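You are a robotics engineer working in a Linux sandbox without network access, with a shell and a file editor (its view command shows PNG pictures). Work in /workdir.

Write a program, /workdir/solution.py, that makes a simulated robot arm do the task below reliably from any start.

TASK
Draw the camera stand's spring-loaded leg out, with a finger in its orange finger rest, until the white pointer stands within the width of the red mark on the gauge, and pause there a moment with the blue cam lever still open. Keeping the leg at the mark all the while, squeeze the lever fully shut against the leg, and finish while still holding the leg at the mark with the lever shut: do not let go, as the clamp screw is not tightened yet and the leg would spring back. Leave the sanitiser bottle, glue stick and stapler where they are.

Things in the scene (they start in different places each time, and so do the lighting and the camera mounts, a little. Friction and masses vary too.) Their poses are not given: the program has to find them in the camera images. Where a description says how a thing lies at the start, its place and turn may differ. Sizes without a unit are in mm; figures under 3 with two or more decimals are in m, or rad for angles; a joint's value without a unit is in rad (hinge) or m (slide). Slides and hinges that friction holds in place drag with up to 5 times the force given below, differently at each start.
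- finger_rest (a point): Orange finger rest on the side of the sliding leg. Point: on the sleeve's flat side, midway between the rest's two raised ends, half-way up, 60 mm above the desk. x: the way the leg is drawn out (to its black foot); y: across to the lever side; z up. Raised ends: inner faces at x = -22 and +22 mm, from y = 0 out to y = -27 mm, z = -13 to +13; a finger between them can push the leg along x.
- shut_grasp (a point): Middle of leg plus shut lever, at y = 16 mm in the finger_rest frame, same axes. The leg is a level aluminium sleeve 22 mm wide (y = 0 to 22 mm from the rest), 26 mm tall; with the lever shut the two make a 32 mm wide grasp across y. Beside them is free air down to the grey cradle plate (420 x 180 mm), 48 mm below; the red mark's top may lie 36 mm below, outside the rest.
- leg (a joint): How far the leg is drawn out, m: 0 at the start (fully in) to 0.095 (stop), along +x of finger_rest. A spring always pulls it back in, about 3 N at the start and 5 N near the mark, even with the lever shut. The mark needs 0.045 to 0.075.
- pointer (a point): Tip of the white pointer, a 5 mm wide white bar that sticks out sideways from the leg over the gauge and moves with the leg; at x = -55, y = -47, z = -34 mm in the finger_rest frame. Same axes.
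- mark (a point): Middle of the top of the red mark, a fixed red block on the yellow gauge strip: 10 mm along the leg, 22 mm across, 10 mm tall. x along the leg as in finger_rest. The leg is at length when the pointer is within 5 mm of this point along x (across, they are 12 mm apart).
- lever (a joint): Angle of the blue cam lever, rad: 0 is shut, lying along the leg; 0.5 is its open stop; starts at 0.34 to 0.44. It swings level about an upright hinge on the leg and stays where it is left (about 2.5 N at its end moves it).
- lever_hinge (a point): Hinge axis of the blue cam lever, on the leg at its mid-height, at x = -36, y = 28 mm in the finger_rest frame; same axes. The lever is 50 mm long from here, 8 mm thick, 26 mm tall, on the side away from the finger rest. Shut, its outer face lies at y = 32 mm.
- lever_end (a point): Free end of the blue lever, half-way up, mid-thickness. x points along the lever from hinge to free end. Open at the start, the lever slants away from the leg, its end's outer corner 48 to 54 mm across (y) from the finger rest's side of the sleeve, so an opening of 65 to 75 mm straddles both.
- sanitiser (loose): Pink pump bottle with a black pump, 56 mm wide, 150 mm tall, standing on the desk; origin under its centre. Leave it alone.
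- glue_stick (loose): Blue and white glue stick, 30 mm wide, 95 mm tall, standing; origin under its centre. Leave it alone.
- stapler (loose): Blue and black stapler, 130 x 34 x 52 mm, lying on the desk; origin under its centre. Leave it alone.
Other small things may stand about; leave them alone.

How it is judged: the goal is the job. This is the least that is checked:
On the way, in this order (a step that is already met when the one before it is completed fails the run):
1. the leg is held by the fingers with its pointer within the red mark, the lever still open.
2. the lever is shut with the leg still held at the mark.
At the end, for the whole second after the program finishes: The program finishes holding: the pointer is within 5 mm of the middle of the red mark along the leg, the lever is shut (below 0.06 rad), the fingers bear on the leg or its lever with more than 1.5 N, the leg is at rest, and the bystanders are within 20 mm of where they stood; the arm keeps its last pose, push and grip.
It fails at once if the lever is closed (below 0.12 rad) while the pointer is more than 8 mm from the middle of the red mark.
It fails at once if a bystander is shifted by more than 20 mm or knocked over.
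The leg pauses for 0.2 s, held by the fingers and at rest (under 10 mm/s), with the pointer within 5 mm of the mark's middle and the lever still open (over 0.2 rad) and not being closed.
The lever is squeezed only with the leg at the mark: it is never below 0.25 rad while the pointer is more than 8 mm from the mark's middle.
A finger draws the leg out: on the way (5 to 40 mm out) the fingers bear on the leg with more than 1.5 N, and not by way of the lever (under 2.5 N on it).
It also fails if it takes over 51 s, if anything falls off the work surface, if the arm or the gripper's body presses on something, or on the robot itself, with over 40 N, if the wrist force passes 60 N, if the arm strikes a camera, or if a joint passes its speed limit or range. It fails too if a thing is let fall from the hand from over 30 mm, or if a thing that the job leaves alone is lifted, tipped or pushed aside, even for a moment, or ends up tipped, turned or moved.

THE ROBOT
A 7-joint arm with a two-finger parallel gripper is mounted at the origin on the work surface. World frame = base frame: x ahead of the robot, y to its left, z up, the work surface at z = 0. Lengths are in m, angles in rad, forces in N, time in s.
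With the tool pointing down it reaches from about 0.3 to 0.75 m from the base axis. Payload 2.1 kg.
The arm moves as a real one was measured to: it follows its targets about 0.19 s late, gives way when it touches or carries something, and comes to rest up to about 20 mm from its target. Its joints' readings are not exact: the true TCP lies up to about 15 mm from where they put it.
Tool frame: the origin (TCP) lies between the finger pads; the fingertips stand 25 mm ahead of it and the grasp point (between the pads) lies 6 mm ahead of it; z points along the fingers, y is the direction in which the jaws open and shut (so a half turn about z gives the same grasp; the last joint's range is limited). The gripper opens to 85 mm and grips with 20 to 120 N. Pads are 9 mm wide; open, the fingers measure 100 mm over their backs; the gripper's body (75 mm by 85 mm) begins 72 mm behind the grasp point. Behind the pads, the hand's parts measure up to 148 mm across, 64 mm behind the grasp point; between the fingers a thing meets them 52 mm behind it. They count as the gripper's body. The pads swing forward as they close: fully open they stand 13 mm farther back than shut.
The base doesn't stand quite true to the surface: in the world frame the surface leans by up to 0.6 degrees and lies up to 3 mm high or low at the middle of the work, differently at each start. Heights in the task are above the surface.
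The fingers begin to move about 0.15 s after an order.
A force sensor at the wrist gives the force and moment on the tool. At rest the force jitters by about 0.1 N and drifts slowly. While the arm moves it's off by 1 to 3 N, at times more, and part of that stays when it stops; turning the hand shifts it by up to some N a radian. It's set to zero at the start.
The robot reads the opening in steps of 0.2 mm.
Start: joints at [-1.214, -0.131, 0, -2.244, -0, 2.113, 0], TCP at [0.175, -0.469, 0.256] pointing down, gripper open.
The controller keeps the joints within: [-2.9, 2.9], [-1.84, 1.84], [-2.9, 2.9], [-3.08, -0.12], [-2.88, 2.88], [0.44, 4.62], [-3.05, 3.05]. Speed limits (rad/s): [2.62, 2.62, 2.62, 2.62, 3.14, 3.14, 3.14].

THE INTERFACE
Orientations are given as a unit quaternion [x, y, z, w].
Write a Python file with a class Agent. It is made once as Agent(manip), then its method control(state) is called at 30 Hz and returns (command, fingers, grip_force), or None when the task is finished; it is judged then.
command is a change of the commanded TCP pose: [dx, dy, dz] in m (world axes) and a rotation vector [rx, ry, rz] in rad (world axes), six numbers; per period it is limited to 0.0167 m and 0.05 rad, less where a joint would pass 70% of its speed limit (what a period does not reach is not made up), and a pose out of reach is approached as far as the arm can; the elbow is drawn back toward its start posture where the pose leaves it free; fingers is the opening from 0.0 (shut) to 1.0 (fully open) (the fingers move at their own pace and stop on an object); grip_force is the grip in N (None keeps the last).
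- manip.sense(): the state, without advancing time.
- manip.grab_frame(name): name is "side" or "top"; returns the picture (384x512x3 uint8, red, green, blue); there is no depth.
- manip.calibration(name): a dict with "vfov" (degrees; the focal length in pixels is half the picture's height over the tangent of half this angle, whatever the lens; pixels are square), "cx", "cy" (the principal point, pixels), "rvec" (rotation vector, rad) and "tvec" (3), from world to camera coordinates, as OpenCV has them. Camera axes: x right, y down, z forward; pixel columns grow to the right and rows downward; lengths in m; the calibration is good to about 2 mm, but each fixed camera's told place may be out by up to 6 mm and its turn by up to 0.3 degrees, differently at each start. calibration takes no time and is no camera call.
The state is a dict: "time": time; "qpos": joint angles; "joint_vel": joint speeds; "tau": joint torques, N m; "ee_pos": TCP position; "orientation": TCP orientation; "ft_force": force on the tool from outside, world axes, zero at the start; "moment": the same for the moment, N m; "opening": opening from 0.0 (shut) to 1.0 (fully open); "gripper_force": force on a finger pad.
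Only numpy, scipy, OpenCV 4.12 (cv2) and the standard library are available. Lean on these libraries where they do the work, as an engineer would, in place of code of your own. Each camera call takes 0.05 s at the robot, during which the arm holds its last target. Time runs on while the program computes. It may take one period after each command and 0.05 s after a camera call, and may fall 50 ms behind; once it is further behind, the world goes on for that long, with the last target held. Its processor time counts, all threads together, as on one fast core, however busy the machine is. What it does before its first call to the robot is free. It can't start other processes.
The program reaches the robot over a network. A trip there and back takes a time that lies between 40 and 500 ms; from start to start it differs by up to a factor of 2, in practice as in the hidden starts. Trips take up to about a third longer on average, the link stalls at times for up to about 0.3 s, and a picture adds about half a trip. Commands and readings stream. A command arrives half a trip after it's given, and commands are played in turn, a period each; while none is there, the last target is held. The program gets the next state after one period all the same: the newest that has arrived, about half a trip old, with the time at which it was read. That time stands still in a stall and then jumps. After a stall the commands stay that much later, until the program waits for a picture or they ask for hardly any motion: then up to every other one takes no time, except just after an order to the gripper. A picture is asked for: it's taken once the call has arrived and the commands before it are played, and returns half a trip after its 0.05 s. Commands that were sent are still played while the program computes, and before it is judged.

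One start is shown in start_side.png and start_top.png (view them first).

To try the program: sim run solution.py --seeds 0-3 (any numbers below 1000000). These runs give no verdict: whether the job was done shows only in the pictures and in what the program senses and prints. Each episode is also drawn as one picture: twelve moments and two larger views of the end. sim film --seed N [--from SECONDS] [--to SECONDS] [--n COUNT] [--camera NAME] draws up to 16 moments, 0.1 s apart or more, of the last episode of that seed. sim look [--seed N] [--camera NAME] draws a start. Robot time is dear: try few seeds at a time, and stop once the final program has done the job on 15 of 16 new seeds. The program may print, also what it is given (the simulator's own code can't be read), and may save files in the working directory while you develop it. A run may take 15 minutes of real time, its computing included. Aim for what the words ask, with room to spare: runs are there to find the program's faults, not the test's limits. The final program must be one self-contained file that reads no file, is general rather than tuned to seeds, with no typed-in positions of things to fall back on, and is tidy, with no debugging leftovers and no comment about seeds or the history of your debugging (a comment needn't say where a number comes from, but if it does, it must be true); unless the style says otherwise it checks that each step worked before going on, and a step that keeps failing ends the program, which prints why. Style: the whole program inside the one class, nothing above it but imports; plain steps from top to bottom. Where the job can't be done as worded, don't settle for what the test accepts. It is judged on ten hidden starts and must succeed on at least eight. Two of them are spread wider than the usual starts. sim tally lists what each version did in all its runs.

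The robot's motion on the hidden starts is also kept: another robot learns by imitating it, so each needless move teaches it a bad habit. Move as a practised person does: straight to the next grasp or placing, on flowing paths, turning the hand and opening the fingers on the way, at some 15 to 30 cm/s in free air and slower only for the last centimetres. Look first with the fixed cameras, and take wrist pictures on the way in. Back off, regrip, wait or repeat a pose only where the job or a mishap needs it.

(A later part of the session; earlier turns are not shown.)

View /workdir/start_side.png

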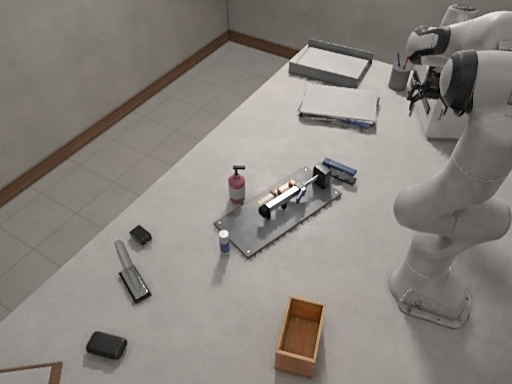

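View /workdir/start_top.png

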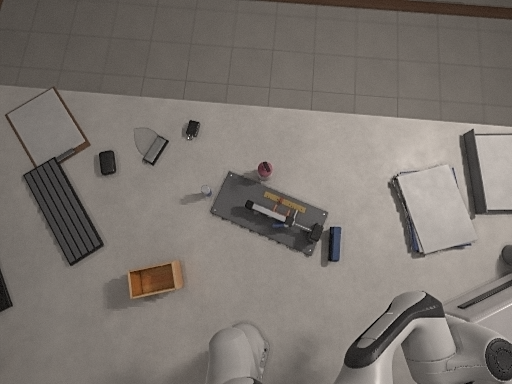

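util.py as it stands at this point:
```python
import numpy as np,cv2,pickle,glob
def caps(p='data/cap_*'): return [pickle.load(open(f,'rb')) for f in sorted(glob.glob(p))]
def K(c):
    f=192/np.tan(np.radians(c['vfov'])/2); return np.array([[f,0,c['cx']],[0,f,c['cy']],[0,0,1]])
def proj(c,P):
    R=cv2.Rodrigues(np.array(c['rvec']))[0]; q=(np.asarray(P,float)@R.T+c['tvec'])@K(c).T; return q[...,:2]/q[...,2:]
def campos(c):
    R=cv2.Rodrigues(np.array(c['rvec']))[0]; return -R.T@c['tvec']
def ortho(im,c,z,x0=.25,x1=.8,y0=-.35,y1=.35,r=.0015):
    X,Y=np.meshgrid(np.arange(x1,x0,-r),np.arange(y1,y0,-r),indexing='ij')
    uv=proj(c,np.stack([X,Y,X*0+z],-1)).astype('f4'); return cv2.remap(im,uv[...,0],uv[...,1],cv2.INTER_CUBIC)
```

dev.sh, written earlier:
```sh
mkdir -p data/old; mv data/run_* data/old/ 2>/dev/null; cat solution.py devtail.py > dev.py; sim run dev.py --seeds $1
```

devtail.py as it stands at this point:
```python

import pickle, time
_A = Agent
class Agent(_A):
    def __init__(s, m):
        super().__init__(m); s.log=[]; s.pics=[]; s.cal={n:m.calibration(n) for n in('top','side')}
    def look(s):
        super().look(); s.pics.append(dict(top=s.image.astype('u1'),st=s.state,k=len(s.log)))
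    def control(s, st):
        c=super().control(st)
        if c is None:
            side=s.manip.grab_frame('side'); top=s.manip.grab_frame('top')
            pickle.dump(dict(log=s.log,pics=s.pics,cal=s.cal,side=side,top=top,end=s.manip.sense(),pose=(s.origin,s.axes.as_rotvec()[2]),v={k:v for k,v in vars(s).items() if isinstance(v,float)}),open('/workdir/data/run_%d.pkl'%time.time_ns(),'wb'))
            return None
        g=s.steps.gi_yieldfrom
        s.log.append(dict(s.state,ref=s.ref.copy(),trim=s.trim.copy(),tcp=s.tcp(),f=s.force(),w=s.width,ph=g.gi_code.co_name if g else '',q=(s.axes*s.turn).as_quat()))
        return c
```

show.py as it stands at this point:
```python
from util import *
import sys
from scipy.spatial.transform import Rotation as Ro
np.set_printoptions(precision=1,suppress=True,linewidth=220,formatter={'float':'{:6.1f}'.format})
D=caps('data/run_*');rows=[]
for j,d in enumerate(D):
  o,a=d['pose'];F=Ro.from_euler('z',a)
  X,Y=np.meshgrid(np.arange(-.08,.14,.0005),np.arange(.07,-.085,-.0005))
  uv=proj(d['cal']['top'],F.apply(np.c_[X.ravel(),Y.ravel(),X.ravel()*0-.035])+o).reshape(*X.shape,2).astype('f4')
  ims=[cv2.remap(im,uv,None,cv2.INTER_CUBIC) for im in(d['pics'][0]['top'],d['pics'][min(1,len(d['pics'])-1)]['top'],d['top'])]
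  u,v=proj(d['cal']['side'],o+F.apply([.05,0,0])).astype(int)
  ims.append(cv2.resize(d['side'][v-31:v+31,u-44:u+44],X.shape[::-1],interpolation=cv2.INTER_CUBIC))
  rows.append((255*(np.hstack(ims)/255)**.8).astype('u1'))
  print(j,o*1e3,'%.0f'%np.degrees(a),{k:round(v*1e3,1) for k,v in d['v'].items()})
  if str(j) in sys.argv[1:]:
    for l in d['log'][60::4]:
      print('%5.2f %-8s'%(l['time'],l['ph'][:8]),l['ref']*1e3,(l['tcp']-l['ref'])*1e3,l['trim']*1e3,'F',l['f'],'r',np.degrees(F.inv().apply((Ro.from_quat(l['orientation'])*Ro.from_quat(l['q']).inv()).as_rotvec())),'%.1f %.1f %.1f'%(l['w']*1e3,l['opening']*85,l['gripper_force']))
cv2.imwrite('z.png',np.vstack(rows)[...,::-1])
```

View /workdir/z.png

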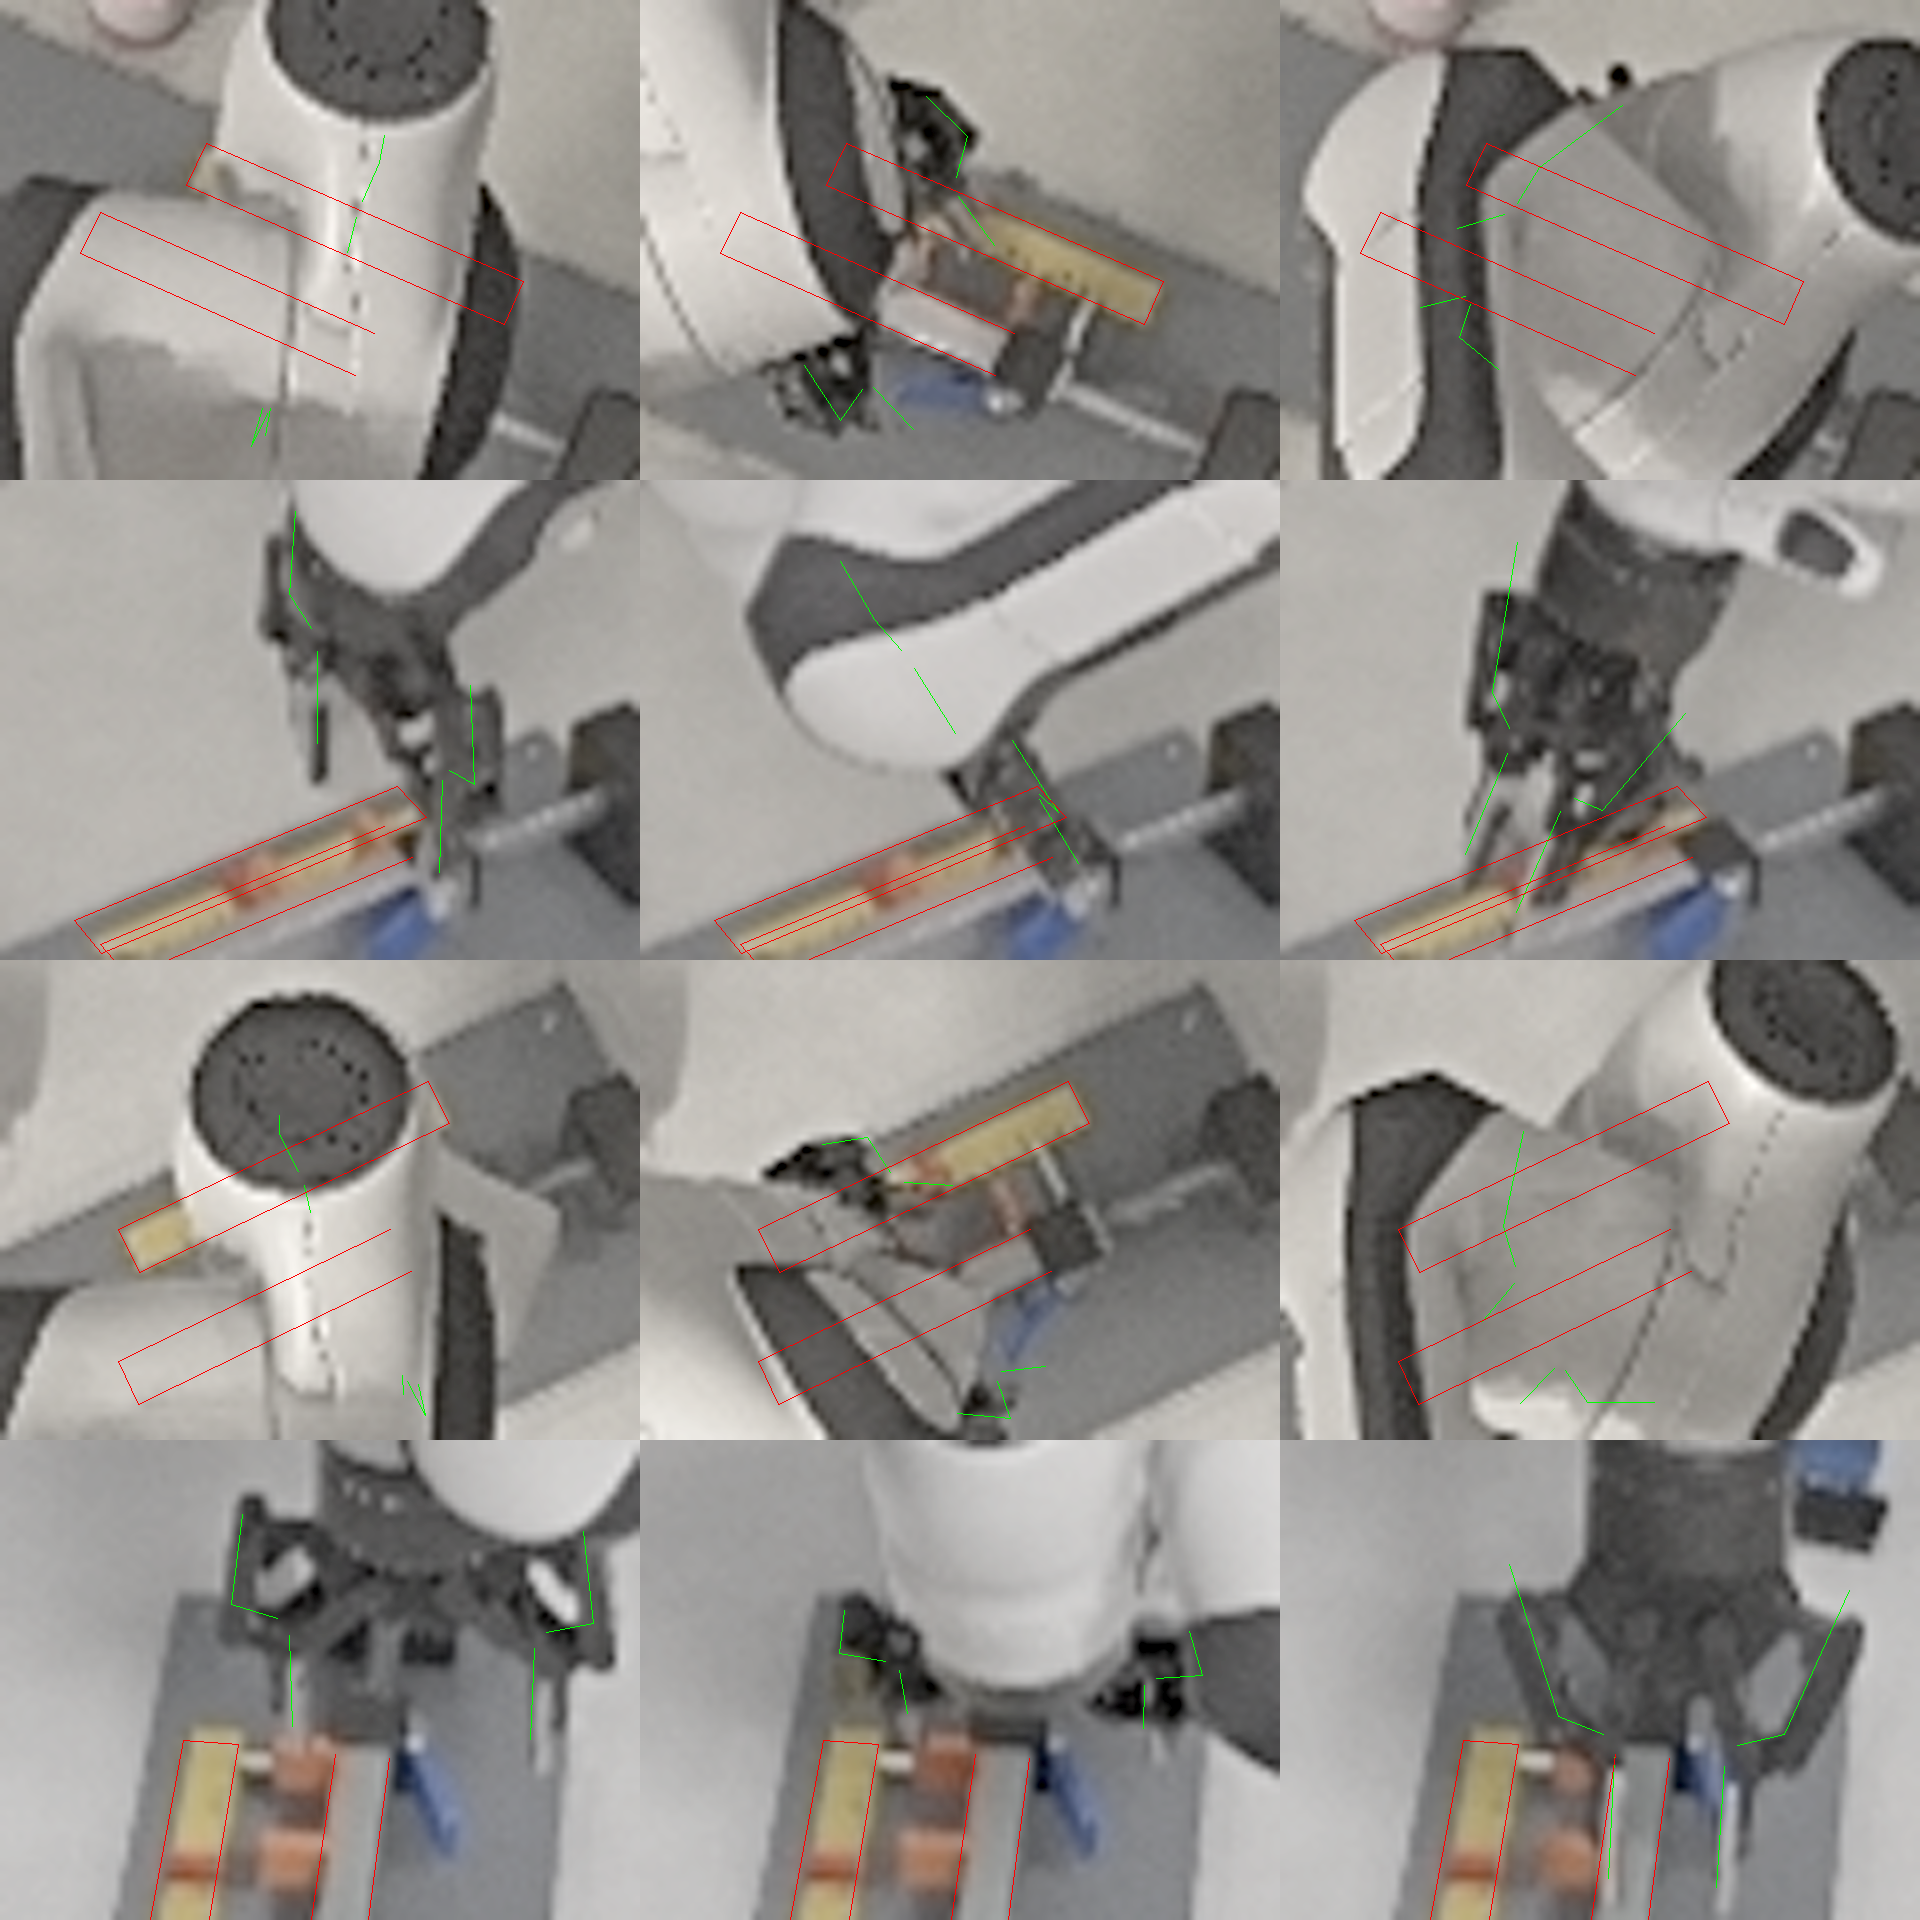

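```bash
cd /workdir; python3 - <<'E'
s=open('devtail.py').read()
a=s.index("            side=s.manip");b=s.index("            return None")
s=s[:a]+'''            fn='/workdir/data/run_%d.pkl'%time.time_ns()
            d=dict(log=s.log,pics=s.pics,cal=s.cal,side=s.pics[-1]['top'],top=s.pics[-1]['top'],pose=(s.origin,s.axes.as_rotvec()[2]),v={k:float(v) for k,v in vars(s).items() if isinstance(v,float)})
            pickle.dump(d,open(fn,'wb'))
            d.update(side=s.manip.grab_frame('side'),top=s.manip.grab_frame('top'),end=s.manip.sense())
            pickle.dump(d,open(fn,'wb'))
'''+s[b:]
open('devtail.py','w').write(s)
E
bash dev.sh 1; python3 - <<'E'
from util import *
np.set_printoptions(precision=1,suppress=True,linewidth=220,formatter={'float':'{:6.1f}'.format})
d=caps('data/run_*')[0]
for l in d['log'][-40:]: print('%.2f'%l['time'],l['ref']*1e3,l['tcp']*1e3,l['trim']*1e3,l['f'],l['moment']*10,l['gripper_force'])
print(l['qpos'])
E
```

```text
seed 1: stopped at 5.19 s: the force at the wrist passed 60 N (5.19 s, 0.12 s of it while the program computed)
  peaks (forces smoothed over 0.04 s; joint_speed as a share of its limit): {'wrist_N': 60.26, 'joint_speed': 0.42}
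  printed:
    Stopped: blocked
seed 1 drawn, picture: /workdir/pics/film_14_1.png
1 run
3.42 [  22.2   27.0   56.2] [  29.7   45.8   83.3] [  -1.6   -2.5    2.1] [  -0.1   -1.4    1.3] [   6.3    1.7    0.1] 0.0
3.45 [  21.7   27.0   55.0] [  29.8   43.9   80.0] [  -1.6   -2.9    2.4] [   0.4   -0.1    0.9] [   6.3    1.7    0.2] 0.0
3.50 [  21.1   27.0   53.8] [  29.7   41.4   75.5] [  -1.5   -3.3    2.7] [   0.5    0.3   -0.7] [   6.4    1.8    0.1] 0.0
3.53 [  20.5   27.0   52.6] [  29.4   39.9   72.7] [  -1.5   -3.8    2.9] [   0.8    1.7   -0.4] [   6.3    1.8    0.1] 0.0
3.57 [  20.0   27.0   51.4] [  29.0   38.7   70.4] [  -1.4   -4.2    2.9] [  -0.1    0.5   -1.2] [   6.3    1.7    0.1] 0.0
3.60 [  19.4   27.0   50.2] [  28.2   37.6   68.3] [  -1.5   -4.7    2.9] [  -0.6   -0.2   -0.9] [   6.1    1.8    0.0] 0.0
3.64 [  18.8   27.0   49.0] [  26.9   36.4   66.4] [  -1.5   -5.0    2.9] [  -0.9   -0.7   -0.7] [   5.8    1.7    0.1] 0.0
3.67 [  18.3   27.0   47.8] [  25.6   35.6   65.1] [  -1.5   -5.4    2.9] [  -0.3    0.3    0.0] [   5.3    1.5    0.1] 0.0
3.71 [  17.7   27.0   46.6] [  24.6   34.8   63.9] [  -1.4   -5.7    2.8] [  -0.3   -0.2    0.2] [   5.5    1.6    0.1] 0.0
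3.74 [  17.2   27.0   45.4] [  23.6   34.2   62.9] [  -1.4   -6.0    2.8] [  -0.3   -0.7    0.6] [   5.5    1.7    0.1] 0.0
3.77 [  16.6   27.0   44.2] [  23.2   33.8   62.1] [  -1.3   -6.2    2.8] [   0.3   -0.3    0.0] [   5.3    1.7    0.1] 0.0
3.79 [  16.0   27.0   43.0] [  22.9   33.5   61.4] [  -1.2   -6.5    2.8] [  -0.2   -0.4    0.5] [   5.3    1.7    0.1] 0.0
3.83 [  15.5   27.0   41.7] [  22.7   33.0   60.3] [  -1.2   -6.7    2.8] [  -0.3    0.2    0.0] [   5.3    1.8    0.0] 0.0
3.88 [  14.9   27.0   40.5] [  22.7   32.4   58.9] [  -1.2   -7.0    2.7] [   0.3    0.6   -0.0] [   5.2    1.7   -0.0] 0.0
3.91 [  14.3   27.0   39.3] [  22.9   32.0   57.9] [  -1.2   -7.2    2.7] [   0.3    1.2    0.7] [   5.2    1.8   -0.0] 0.0
3.92 [  13.8   27.0   38.1] [  23.0   31.7   57.5] [  -1.2   -7.4    2.7] [   0.0    1.0   -0.0] [   5.2    1.9    0.0] 0.0
3.96 [  13.2   27.0   36.9] [  23.1   31.2   56.5] [  -1.2   -7.5    2.7] [   0.2    0.9   -0.2] [   5.2    1.8   -0.1] 0.0
3.99 [  12.6   27.0   35.7] [  23.2   30.7   55.6] [  -1.2   -7.7    2.7] [   0.4    1.2    0.7] [   5.3    1.8   -0.0] 0.0
4.03 [  12.1   27.0   34.5] [  23.2   30.2   54.6] [  -1.3   -7.8    2.8] [   0.6    1.3    0.4] [   5.3    1.7   -0.1] 0.0
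4.06 [  11.5   27.0   33.3] [  23.1   29.7   53.6] [  -1.4   -7.9    2.8] [   0.2   -0.3    0.7] [   5.3    1.7   -0.1] 0.0
4.09 [  11.0   27.0   32.1] [  22.8   29.3   52.5] [  -1.5   -8.0    2.8] [   0.1    0.1    0.2] [   5.3    1.8   -0.0] 0.0
4.12 [  10.4   27.0   30.9] [  22.5   28.8   51.5] [  -1.5   -8.1    2.9] [  -0.4    0.4    0.7] [   5.3    1.8    0.0] 0.0
4.17 [   9.8   27.0   29.7] [  22.0   28.4   50.1] [  -1.6   -8.1    2.9] [   0.1    0.4    0.7] [   5.2    1.8   -0.1] 0.0
4.20 [   9.3   27.0   28.5] [  21.6   28.1   48.9] [  -1.7   -8.2    3.0] [  -0.6    0.6    0.7] [   5.2    1.8    0.0] 0.0
4.24 [   8.7   27.0   27.2] [  20.9   27.8   47.5] [  -1.8   -8.2    3.0] [  -0.3    0.3    0.5] [   5.3    1.9    0.0] 0.0
4.28 [   8.1   27.0   26.0] [  20.4   27.6   46.3] [  -1.9   -8.2    3.1] [  -0.2   -0.3    0.7] [   5.3    1.7   -0.1] 0.0
4.31 [   7.6   27.0   24.8] [  19.8   27.4   45.1] [  -2.0   -8.2    3.1] [  -0.6   -0.4    0.4] [   5.2    1.9    0.0] 0.0
4.33 [   7.0   27.0   23.6] [  19.5   27.3   44.5] [  -2.0   -8.3    3.2] [  -0.1    0.3    0.8] [   5.2    1.8   -0.0] 0.0
4.36 [   6.5   27.0   22.4] [  18.9   27.1   43.3] [  -2.1   -8.3    3.2] [  -0.3   -0.2    1.4] [   5.3    1.8   -0.1] 0.0
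4.40 [   5.9   27.0   21.2] [  18.2   27.0   41.8] [  -2.2   -8.3    3.3] [   0.3    0.5    1.5] [   5.2    1.8   -0.1] 0.0
4.43 [   5.3   27.0   20.0] [  17.5   26.8   40.6] [  -2.3   -8.3    3.3] [  -0.5    0.5    1.0] [   5.4    1.8   -0.1] 0.0
4.47 [   4.8   27.0   18.8] [  16.9   26.7   39.4] [  -2.4   -8.2    3.4] [  -0.1    0.2    0.5] [   5.3    1.8   -0.1] 0.0
4.50 [   4.2   27.0   17.6] [  16.2   26.6   38.2] [  -2.5   -8.2    3.4] [   0.1   -0.0    1.4] [   5.2    1.8   -0.1] 0.0
4.53 [   3.6   27.0   16.4] [  15.5   26.5   37.0] [  -2.5   -8.2    3.4] [  -0.2   -0.2    0.8] [   5.3    1.7   -0.1] 0.0
4.56 [   3.1   27.0   15.2] [  15.0   26.4   36.2] [  -2.6   -8.2    3.5] [  -0.2   -0.2    1.2] [   5.3    1.9   -0.0] 0.0
4.59 [   2.5   27.0   14.0] [  14.3   26.4   35.0] [  -2.7   -8.2    3.5] [  -0.5    0.4    1.1] [   5.3    1.8   -0.1] 0.0
4.62 [   1.9   27.0   12.7] [  13.5   26.3   33.9] [  -2.7   -8.1    3.5] [  -0.7   -0.4    1.0] [   5.3    1.8   -0.0] 0.0
4.66 [   1.4   27.0   11.5] [  12.9   26.3   32.8] [  -2.8   -8.1    3.5] [  -0.8   -0.1    0.6] [   5.2    1.9   -0.1] 0.0
4.70 [   0.8   27.0   10.3] [  12.0   26.3   31.3] [  -2.8   -8.1    3.6] [  -0.9    0.2    0.1] [   5.3    1.8   -0.0] 0.0
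4.73 [   0.3   27.0    9.1] [  11.2   26.3   30.2] [  -2.9   -8.0    3.6] [  -0.1   -0.1    1.3] [   5.3    1.9   -0.0] 0.0
[  -1.7   -0.4    1.9   -2.5   -0.1    2.7    1.6]
```

```bash
cd /workdir; cat > hovtail.py <<'E'

import pickle, time
_A = Agent
class Agent(_A):
    ENTRY=_A.ENTRY+0.06*np.array([np.sin(_A.LEAN),0,np.cos(_A.LEAN)])
    def snap(s):
        d={}
        for n in('side','top'):
            d[n]=s.manip.grab_frame(n); d[n+'_st']=s.manip.sense()
        s.pics.append(d)
    def job(s):
        s.pics=[]; s.snap(); s.find_stand(); s.take_over_arm()
        up = np.array([np.sin(s.LEAN), 0.0, np.cos(s.LEAN)])
        curve = BPoly(np.array([s.ref, s.ENTRY + 0.12 * up, s.ENTRY])[:, None], [0, 1])
        path=curve(np.linspace(0,1,200))
        arc = np.r_[0, np.cumsum(np.linalg.norm(np.diff(path, axis=0), axis=1))]
        start = s.turn
        turn = (Rotation.from_euler("y", np.pi + s.LEAN) * start.inv()).as_rotvec()
        done = speed = 0.0
        while done < arc[-1]:
            left = arc[-1] - done
            speed = min(speed + 0.6 * s.DT, 0.28, max(0.02, np.sqrt(2*.35*left)))
            done += speed * s.DT
            s.ref = np.array([np.interp(done, arc, axis) for axis in path.T])
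            s.turn = Rotation.from_rotvec(turn * s.ease(done / arc[-1])) * start
            yield s.step(gain=0)
        for i in range(8): yield s.step(gain=0)
        s.snap()
        t0=s.turn
        for e in s.ease(np.linspace(0,1,40)):
            s.turn=Rotation.from_euler('y',-e*s.LEAN*1.4)*t0; yield s.step(gain=0)
        for i in range(15): yield s.step(gain=0)
        s.snap()
        pickle.dump(dict(pics=s.pics,cal={n:s.manip.calibration(n) for n in('top','side')},pose=(s.origin,s.axes.as_rotvec()[2])),open('/workdir/data/hov_%d.pkl'%time.time_ns(),'wb'))
E
cat solution.py hovtail.py > hov.py; sim run hov.py --seeds 10-19 | grep -v drawn
cat > a5.py <<'E'
from util import *
from scipy.spatial.transform import Rotation as Ro
rows=[];Z=4
for d in caps('data/hov*'):
  o,a=d['pose'];r=[];print(o.round(3),np.degrees(a).round(),[(np.linalg.norm(p['side_st']['ee_pos']-p['top_st']['ee_pos'])*1e3).round(1) for p in d['pics']])
  for n in('top','side'):
    p=d['pics'][1];st=p[n+'_st']
    u,v=proj(d['cal'][n],st['ee_pos']+Ro.from_quat(st['orientation']).apply([0,0,-.13])).astype(int)
    r.append(cv2.resize(p[n][v-48:v+48,u-58:u+58],None,fx=Z,fy=Z,interpolation=cv2.INTER_CUBIC))
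  rows.append(np.hstack(r))
cv2.imwrite('z.png',np.hstack([np.vstack(rows[:5]),np.vstack(rows[5:10])])[...,::-1])
E
python3 a5.py
```

View /workdir/z.png

```text
seed 10: ran (10.18 s, 0.13 s of it while the program computed)
  peaks (forces smoothed over 0.04 s; joint_speed as a share of its limit): {'wrist_N': 1.25, 'joint_speed': 0.5}
seed 11: ran (9.57 s, 0.1 s of it while the program computed)
  peaks (forces smoothed over 0.04 s; joint_speed as a share of its limit): {'wrist_N': 1.63, 'joint_speed': 0.51}
seed 12: ran (10.84 s, 0.11 s of it while the program computed)
  peaks (forces smoothed over 0.04 s; joint_speed as a share of its limit): {'wrist_N': 1.39, 'joint_speed': 0.46}
seed 13: ran (11.37 s, 0.12 s of it while the program computed)
  peaks (forces smoothed over 0.04 s; joint_speed as a share of its limit): {'wrist_N': 1.41, 'joint_speed': 0.46}
seed 14: ran (10.11 s, 0.17 s of it while the program computed)
  peaks (forces smoothed over 0.04 s; joint_speed as a share of its limit): {'wrist_N': 1.49, 'joint_speed': 0.66}
seed 15: ran (10.37 s, 0.12 s of it while the program computed)
  peaks (forces smoothed over 0.04 s; joint_speed as a share of its limit): {'wrist_N': 2.21, 'joint_speed': 0.45}
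seed 16: ran (8.75 s, 0.11 s of it while the program computed)
  peaks (forces smoothed over 0.04 s; joint_speed as a share of its limit): {'wrist_N': 1.44, 'joint_speed': 0.45}
seed 17: ran (10.2 s, 0.17 s of it while the program computed)
  peaks (forces smoothed over 0.04 s; joint_speed as a share of its limit): {'wrist_N': 1.59, 'joint_speed': 0.51}
seed 18: ran (9.82 s, 0.12 s of it while the program computed)
  peaks (forces smoothed over 0.04 s; joint_speed as a share of its limit): {'wrist_N': 2.64, 'joint_speed': 0.47}
seed 19: ran (10.17 s, 0.1 s of it while the program computed)
  peaks (forces smoothed over 0.04 s; joint_speed as a share of its limit): {'wrist_N': 2.51, 'joint_speed': 0.47}
10 run
[0.647 0.189 0.06 ] 77.0 [np.float64(0.0), np.float64(0.8), np.float64(0.1)]
[ 0.59  -0.156  0.06 ] 71.0 [np.float64(0.0), np.float64(0.7), np.float64(0.1)]
[ 0.483 -0.012  0.06 ] 65.0 [np.float64(0.0), np.float64(1.0), np.float64(0.1)]
[0.629 0.074 0.06 ] 73.0 [np.float64(0.0), np.float64(1.0), np.float64(0.1)]
[ 0.477 -0.083  0.06 ] 82.0 [np.float64(0.0), np.float64(2.8), np.float64(0.1)]
[0.516 0.019 0.06 ] 110.0 [np.float64(0.0), np.float64(1.2), np.float64(0.9)]
[ 0.508 -0.153  0.06 ] 83.0 [np.float64(0.0), np.float64(1.0), np.float64(0.2)]
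[0.628 0.128 0.06 ] 66.0 [np.float64(0.0), np.float64(1.5), np.float64(0.2)]
[ 0.648 -0.056  0.06 ] 67.0 [np.float64(0.0), np.float64(1.0), np.float64(0.3)]
[0.616 0.103 0.06 ] 67.0 [np.float64(0.0), np.float64(1.1), np.float64(0.1)]
```

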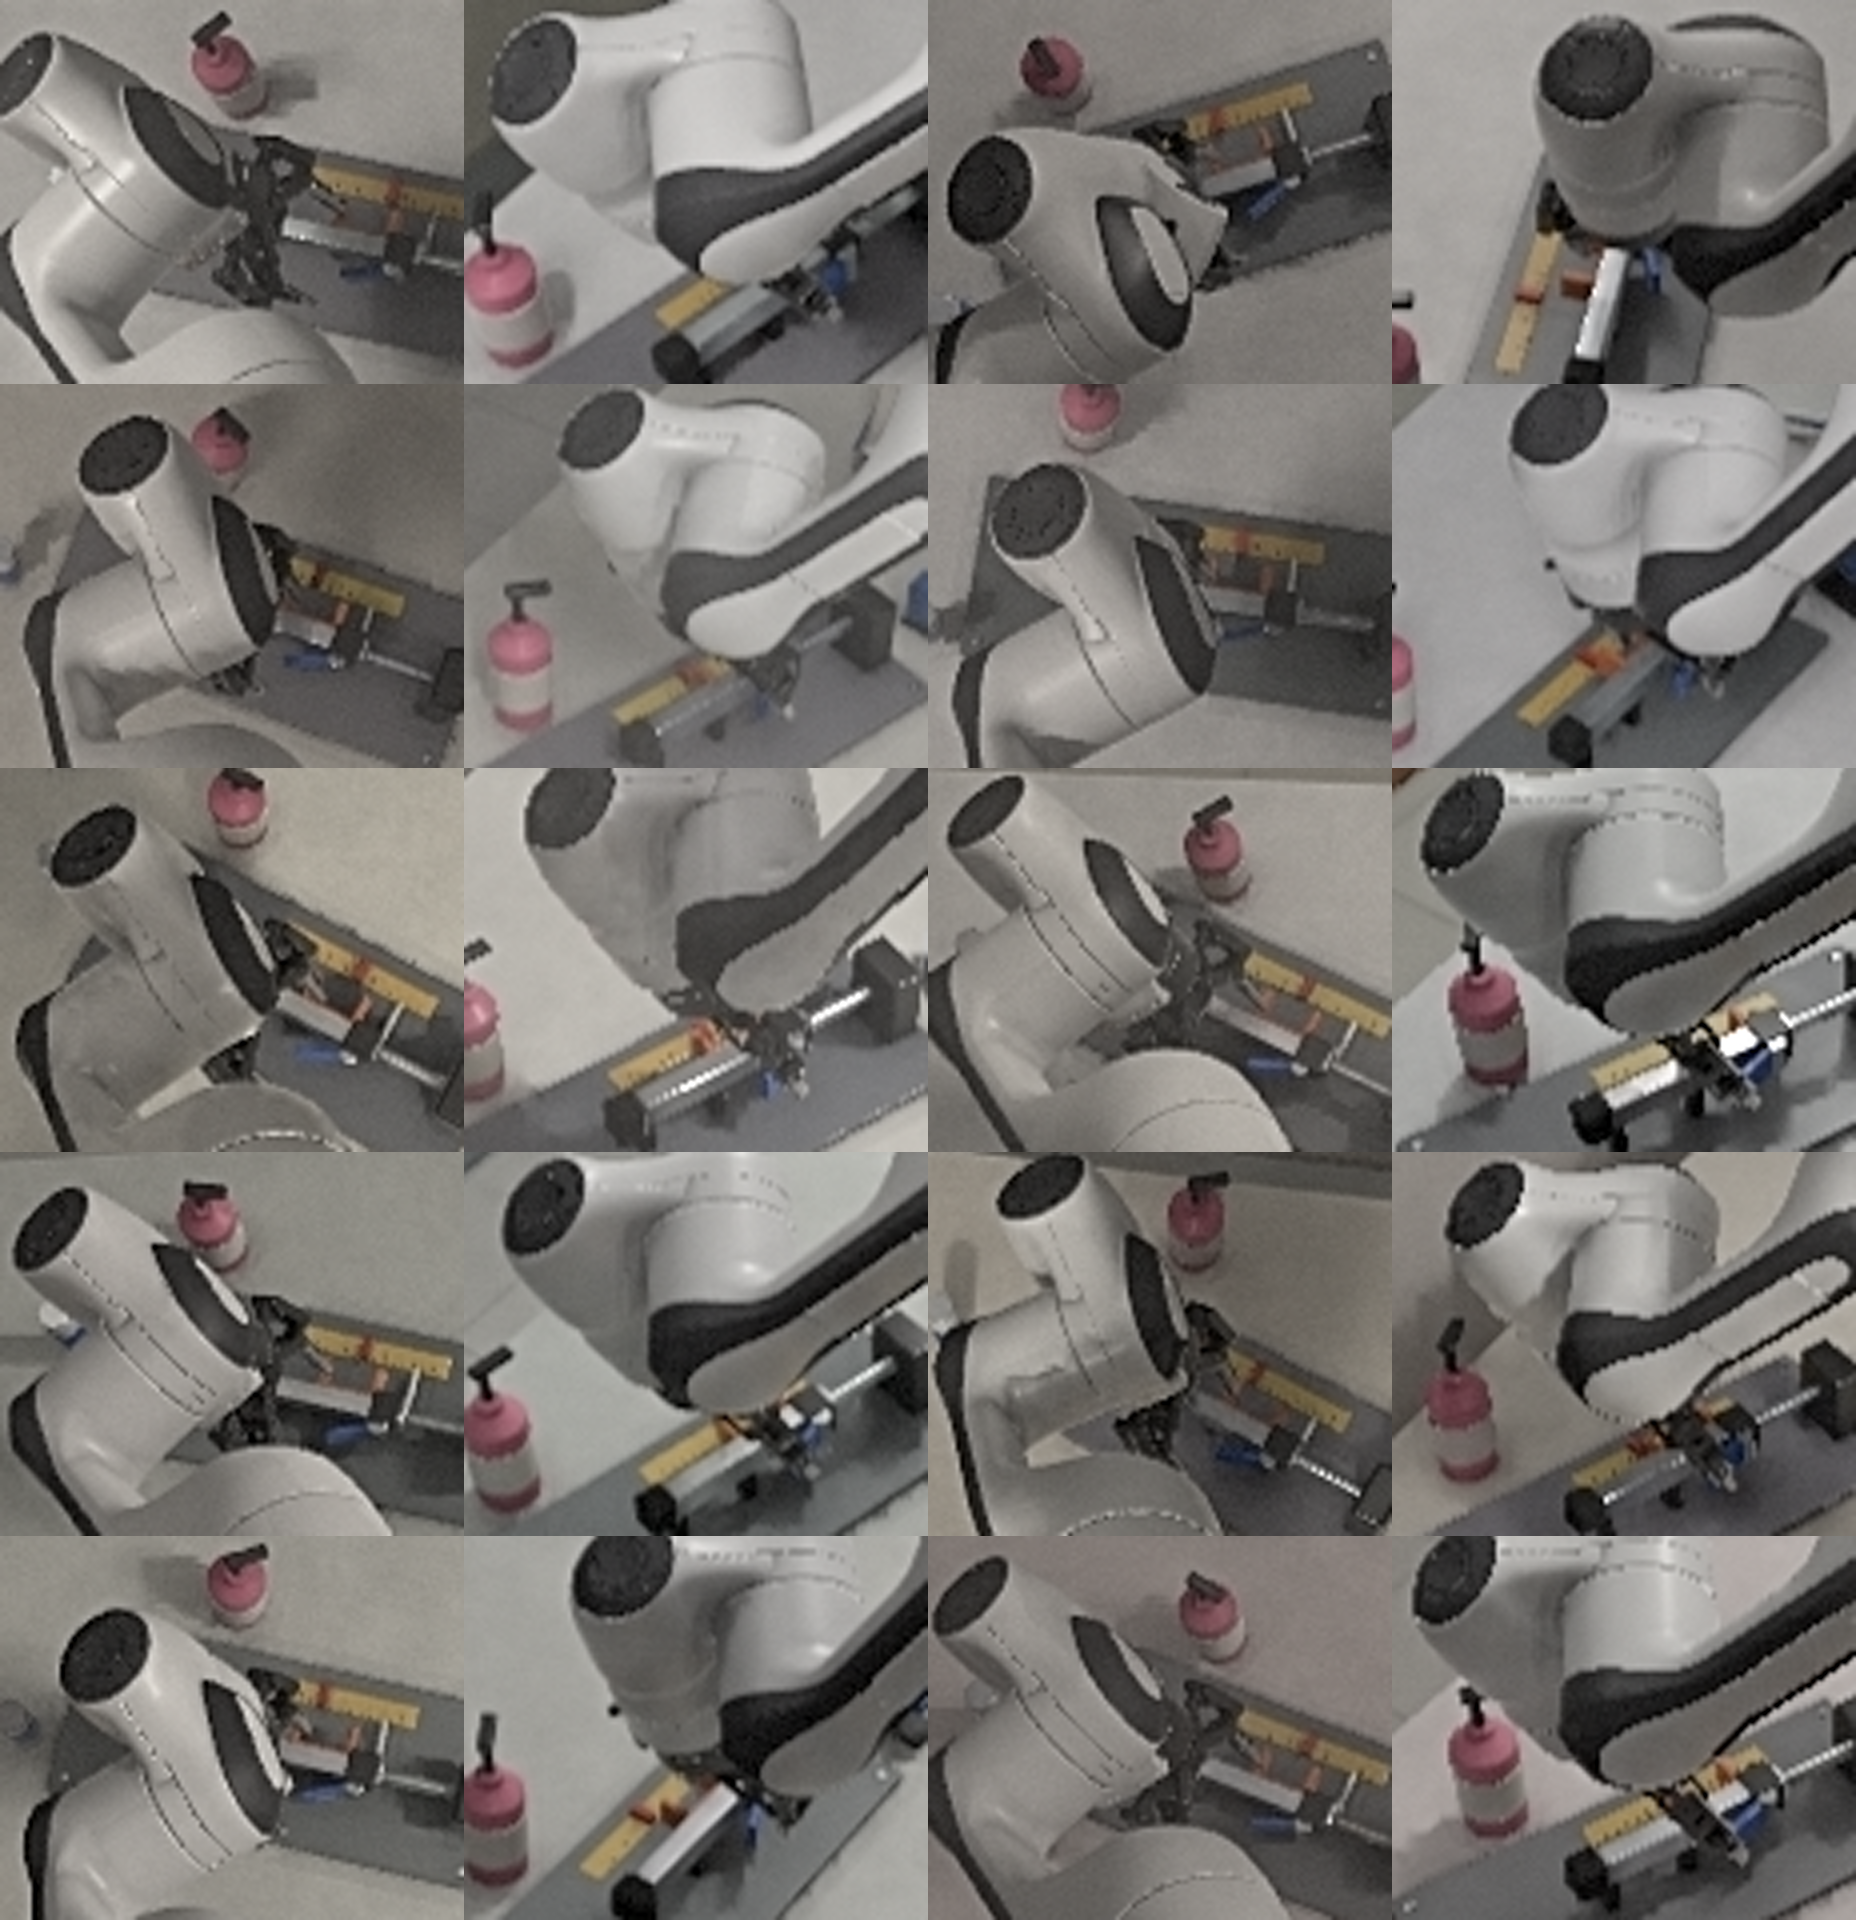

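```bash
cd /workdir; cat > a6.py <<'E'
from util import *
from scipy.spatial.transform import Rotation as Ro
import itertools
np.set_printoptions(precision=1,suppress=True,linewidth=220,formatter={'float':'{:6.1f}'.format})
Z=4
def match(im,cal,parts,reach=9,dbg=None):
    px=[proj(cal,p) for p in parts];al=np.vstack(px)
    lo=np.floor(al.min(0)).astype(int)-3;size=np.ceil(al.max(0)).astype(int)+3-lo
    mask=np.zeros(size[::-1]*Z,'u1')
    for p in px: cv2.fillConvexPoly(mask,cv2.convexHull(np.round(((p-lo+.5)*Z-.5)*16).astype('i4')),255,shift=4)
    g=np.log(im.astype('f4').mean(-1)+15)
    crop=cv2.getRectSubPix(g,tuple(map(int,size+2*reach)),tuple(lo+(size-1)/2))
    crop=cv2.resize(crop,None,fx=Z,fy=Z,interpolation=cv2.INTER_CUBIC)
    gr=lambda a:np.dstack([cv2.Sobel(a,cv2.CV_32F,1,0),cv2.Sobel(a,cv2.CV_32F,0,1)])*(Z/8)
    G=gr(cv2.GaussianBlur(crop,(0,0),2));G/=np.sqrt((G**2).sum(-1,keepdims=True)+.15**2)
    T=-gr(cv2.GaussianBlur(mask.astype('f4')/255,(0,0),1.5));T/=np.linalg.norm(T,axis=-1).sum()
    S=cv2.matchTemplate(G,T,cv2.TM_CCORR)
    _,m,_,l=cv2.minMaxLoc(S);sh=np.array(l)/Z-reach
    if dbg is not None:
        v=cv2.cvtColor(cv2.normalize(crop,None,0,255,32).astype('u1'),8)
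        cs,_=cv2.findContours(mask,cv2.RETR_LIST,1);cv2.drawContours(v,cs,-1,(0,255,0),1,offset=l)
        c=np.zeros((380,380,3),'u1');v=v[:380,:380];c[:len(v),:v.shape[1]]=v;dbg.append(c)
    return sh,m
def disc(d,r):
    t=np.linspace(0,2*np.pi,32);return np.c_[r*np.cos(t),r*np.sin(t),t*0-d]
def bar(p,q,t,w):
    o=[(x,y+t*np.cos(a),z+t*np.sin(a)) for x in(-w,w) for y,z in(p,q) for a in np.arange(8)*np.pi/4]
    return np.array(o)*1e-3
def grip():
    P=[]
    for s in(1,-1):
        P+=[bar((s*67.5,-54),(s*62,-102),5.5,13.5),bar((s*50,-48),(s*13,-90),6,17),bar((s*50,-48),(s*67,-54),6,8),bar((s*52,-16),(s*52,-45),3,7),bar((s*62,-102),(s*30,-100),6,7)]
    P+=[bar((-14,-70),(14,-70),6,16),bar((-22,-98),(22,-98),19,20),np.vstack([disc(.112,.0375),disc(.15,.0375)])]
    return P
def jac(cal,p): return np.array([(proj(cal,p+e*1e-3)-proj(cal,p)) for e in np.eye(3)]).T
if __name__=='__main__':
 dbg=[];res=[]
 for d in caps('data/hov*'):
  o,a=d['pose'];F=Ro.from_euler('z',a);cal=d['cal']
  plate=[F.apply([(x,y,z) for x in(-.171,.249) for y in(-.078,.102) for z in(-.048,-.06)])+o]
  ps,ms=match(d['pics'][0]['side'],cal['side'],plate);pt,mt=match(d['pics'][0]['top'],cal['top'],plate)
  print('plate',ps,pt,'%.2f %.2f'%(ms,mt),end=' ')
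  E=[]
  for p in d['pics'][1:]:
    A=[];b=[]
    for n in('top','side'):
      st=p[n+'_st'];R=Ro.from_quat(st['orientation']);c=R.apply(disc(.345,.0285))+st['ee_pos']
      sh,m=match(p[n],cal[n],[c],12,dbg if p is d['pics'][1] else None);print('%.2f'%m,end=' ')
      A.append(jac(cal[n],c.mean(0)));b.append(sh-(ps if n=='side' else 0))
    A=np.vstack(A);b=np.hstack(b);e=np.linalg.lstsq(A,b,rcond=None)[0];E.append(e);print('cap',F.inv().apply(e),'%.1f'%np.linalg.norm(A@e-b),end=' ')
  sh,m=match(p['side'],cal['side'],[R.apply(g)+st['ee_pos'] for g in grip()],9,dbg)
  J=jac(cal['side'],st['ee_pos']+R.apply([0,0,-.06]));k=np.linalg.norm(J[0])
  print('grip',(sh-ps)/k,'%.2f'%m,'pred',J@E[1]/k,'diff',(sh-ps-J@E[1])/k)
 cv2.imwrite('z.png',np.vstack([np.hstack([x[:190,:190].repeat(2,0).repeat(2,1) if i%3<2 else x for i,x in enumerate(dbg[j:j+6])]) for j in range(0,30,6)]))
E
python3 a6.py
```

View /workdir/z.png

```text
plate [   0.5   -1.0] [   0.5   -2.5] 0.63 0.77 0.50 0.54 cap [   1.0    2.7   -1.4] 3.2 0.46 0.43 cap [   1.3   -7.3  -14.0] 0.5 grip [   6.5    8.7] 0.31 pred [  -4.4    5.8] diff [  10.9    2.8]
plate [  -3.0    0.2] [   1.5   -2.8] 0.53 0.67 0.64 0.62 cap [  -4.6   -1.7  -11.6] 2.3 0.51 0.45 cap [  -8.2   -0.1  -13.3] 0.3 grip [   5.8   10.8] 0.46 pred [   5.4    6.5] diff [   0.4    4.3]
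plate [  -6.0   -3.0] [   1.0   -2.8] 0.60 0.81 0.64 0.60 cap [  -4.3    6.3   -6.4] 2.1 0.37 0.48 cap [  -1.9   10.9   -0.1] 3.9 grip [  16.6    8.3] 0.33 pred [   7.9    5.9] diff [   8.7    2.4]
plate [  -3.5   -1.8] [   0.0   -2.8] 0.63 0.74 0.61 0.67 cap [   2.2    1.2  -11.2] 2.2 0.53 0.51 cap [   5.8    3.2   -4.7] 0.6 grip [   6.9   10.0] 0.43 pred [  -2.3    7.7] diff [   9.3    2.3]
plate [  -5.8   -3.0] [   0.2   -2.8] 0.59 0.73 0.60 0.62 cap [  -0.4   10.6   -1.5] 1.1 0.46 0.42 cap [  -0.0    4.2    0.1] 1.3 grip [  15.2    5.3] 0.47 pred [   3.5    1.7] diff [  11.7    3.6]
plate [  -4.0   -2.2] [  -1.0   -2.5] 0.55 0.69 0.61 0.57 cap [  12.5    7.6   -0.7] 0.3 0.34 0.42 cap [   3.0   13.9   -3.3] 4.0 grip [   9.0    9.0] 0.46 pred [  13.0    6.5] diff [  -4.0    2.5]
plate [  -3.0   -4.8] [   0.5   -2.8] 0.56 0.72 0.56 0.64 cap [   0.6    4.9  -11.6] 2.4 0.46 0.47 cap [   7.7    7.4   -3.2] 2.3 grip [   9.5   12.6] 0.28 pred [   1.4    9.5] diff [   8.1    3.2]
plate [  -0.8   -0.8] [   1.0   -2.5] 0.67 0.76 0.53 0.66 cap [   3.1    4.0  -10.3] 2.7 0.46 0.44 cap [   0.8    9.2   -2.1] 3.5 grip [   1.5   -9.6] 0.34 pred [   3.9    7.4] diff [  -2.4  -17.1]
plate [  -2.8   -0.8] [   1.2   -2.5] 0.67 0.75 0.62 0.66 cap [   2.9    4.0  -11.7] 1.8 0.47 0.52 cap [  -2.4   -3.3  -15.8] 0.3 grip [   5.7   12.2] 0.45 pred [   0.8    8.9] diff [   4.9    3.3]
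plate [  -3.0   -3.8] [   0.8   -2.8] 0.63 0.74 0.55 0.65 cap [   4.2    3.2   -8.2] 2.5 0.45 0.49 cap [   1.1   -1.8  -11.5] 0.9 grip [   5.2   10.4] 0.32 pred [  -1.2    7.2] diff [   6.4    3.2]
```

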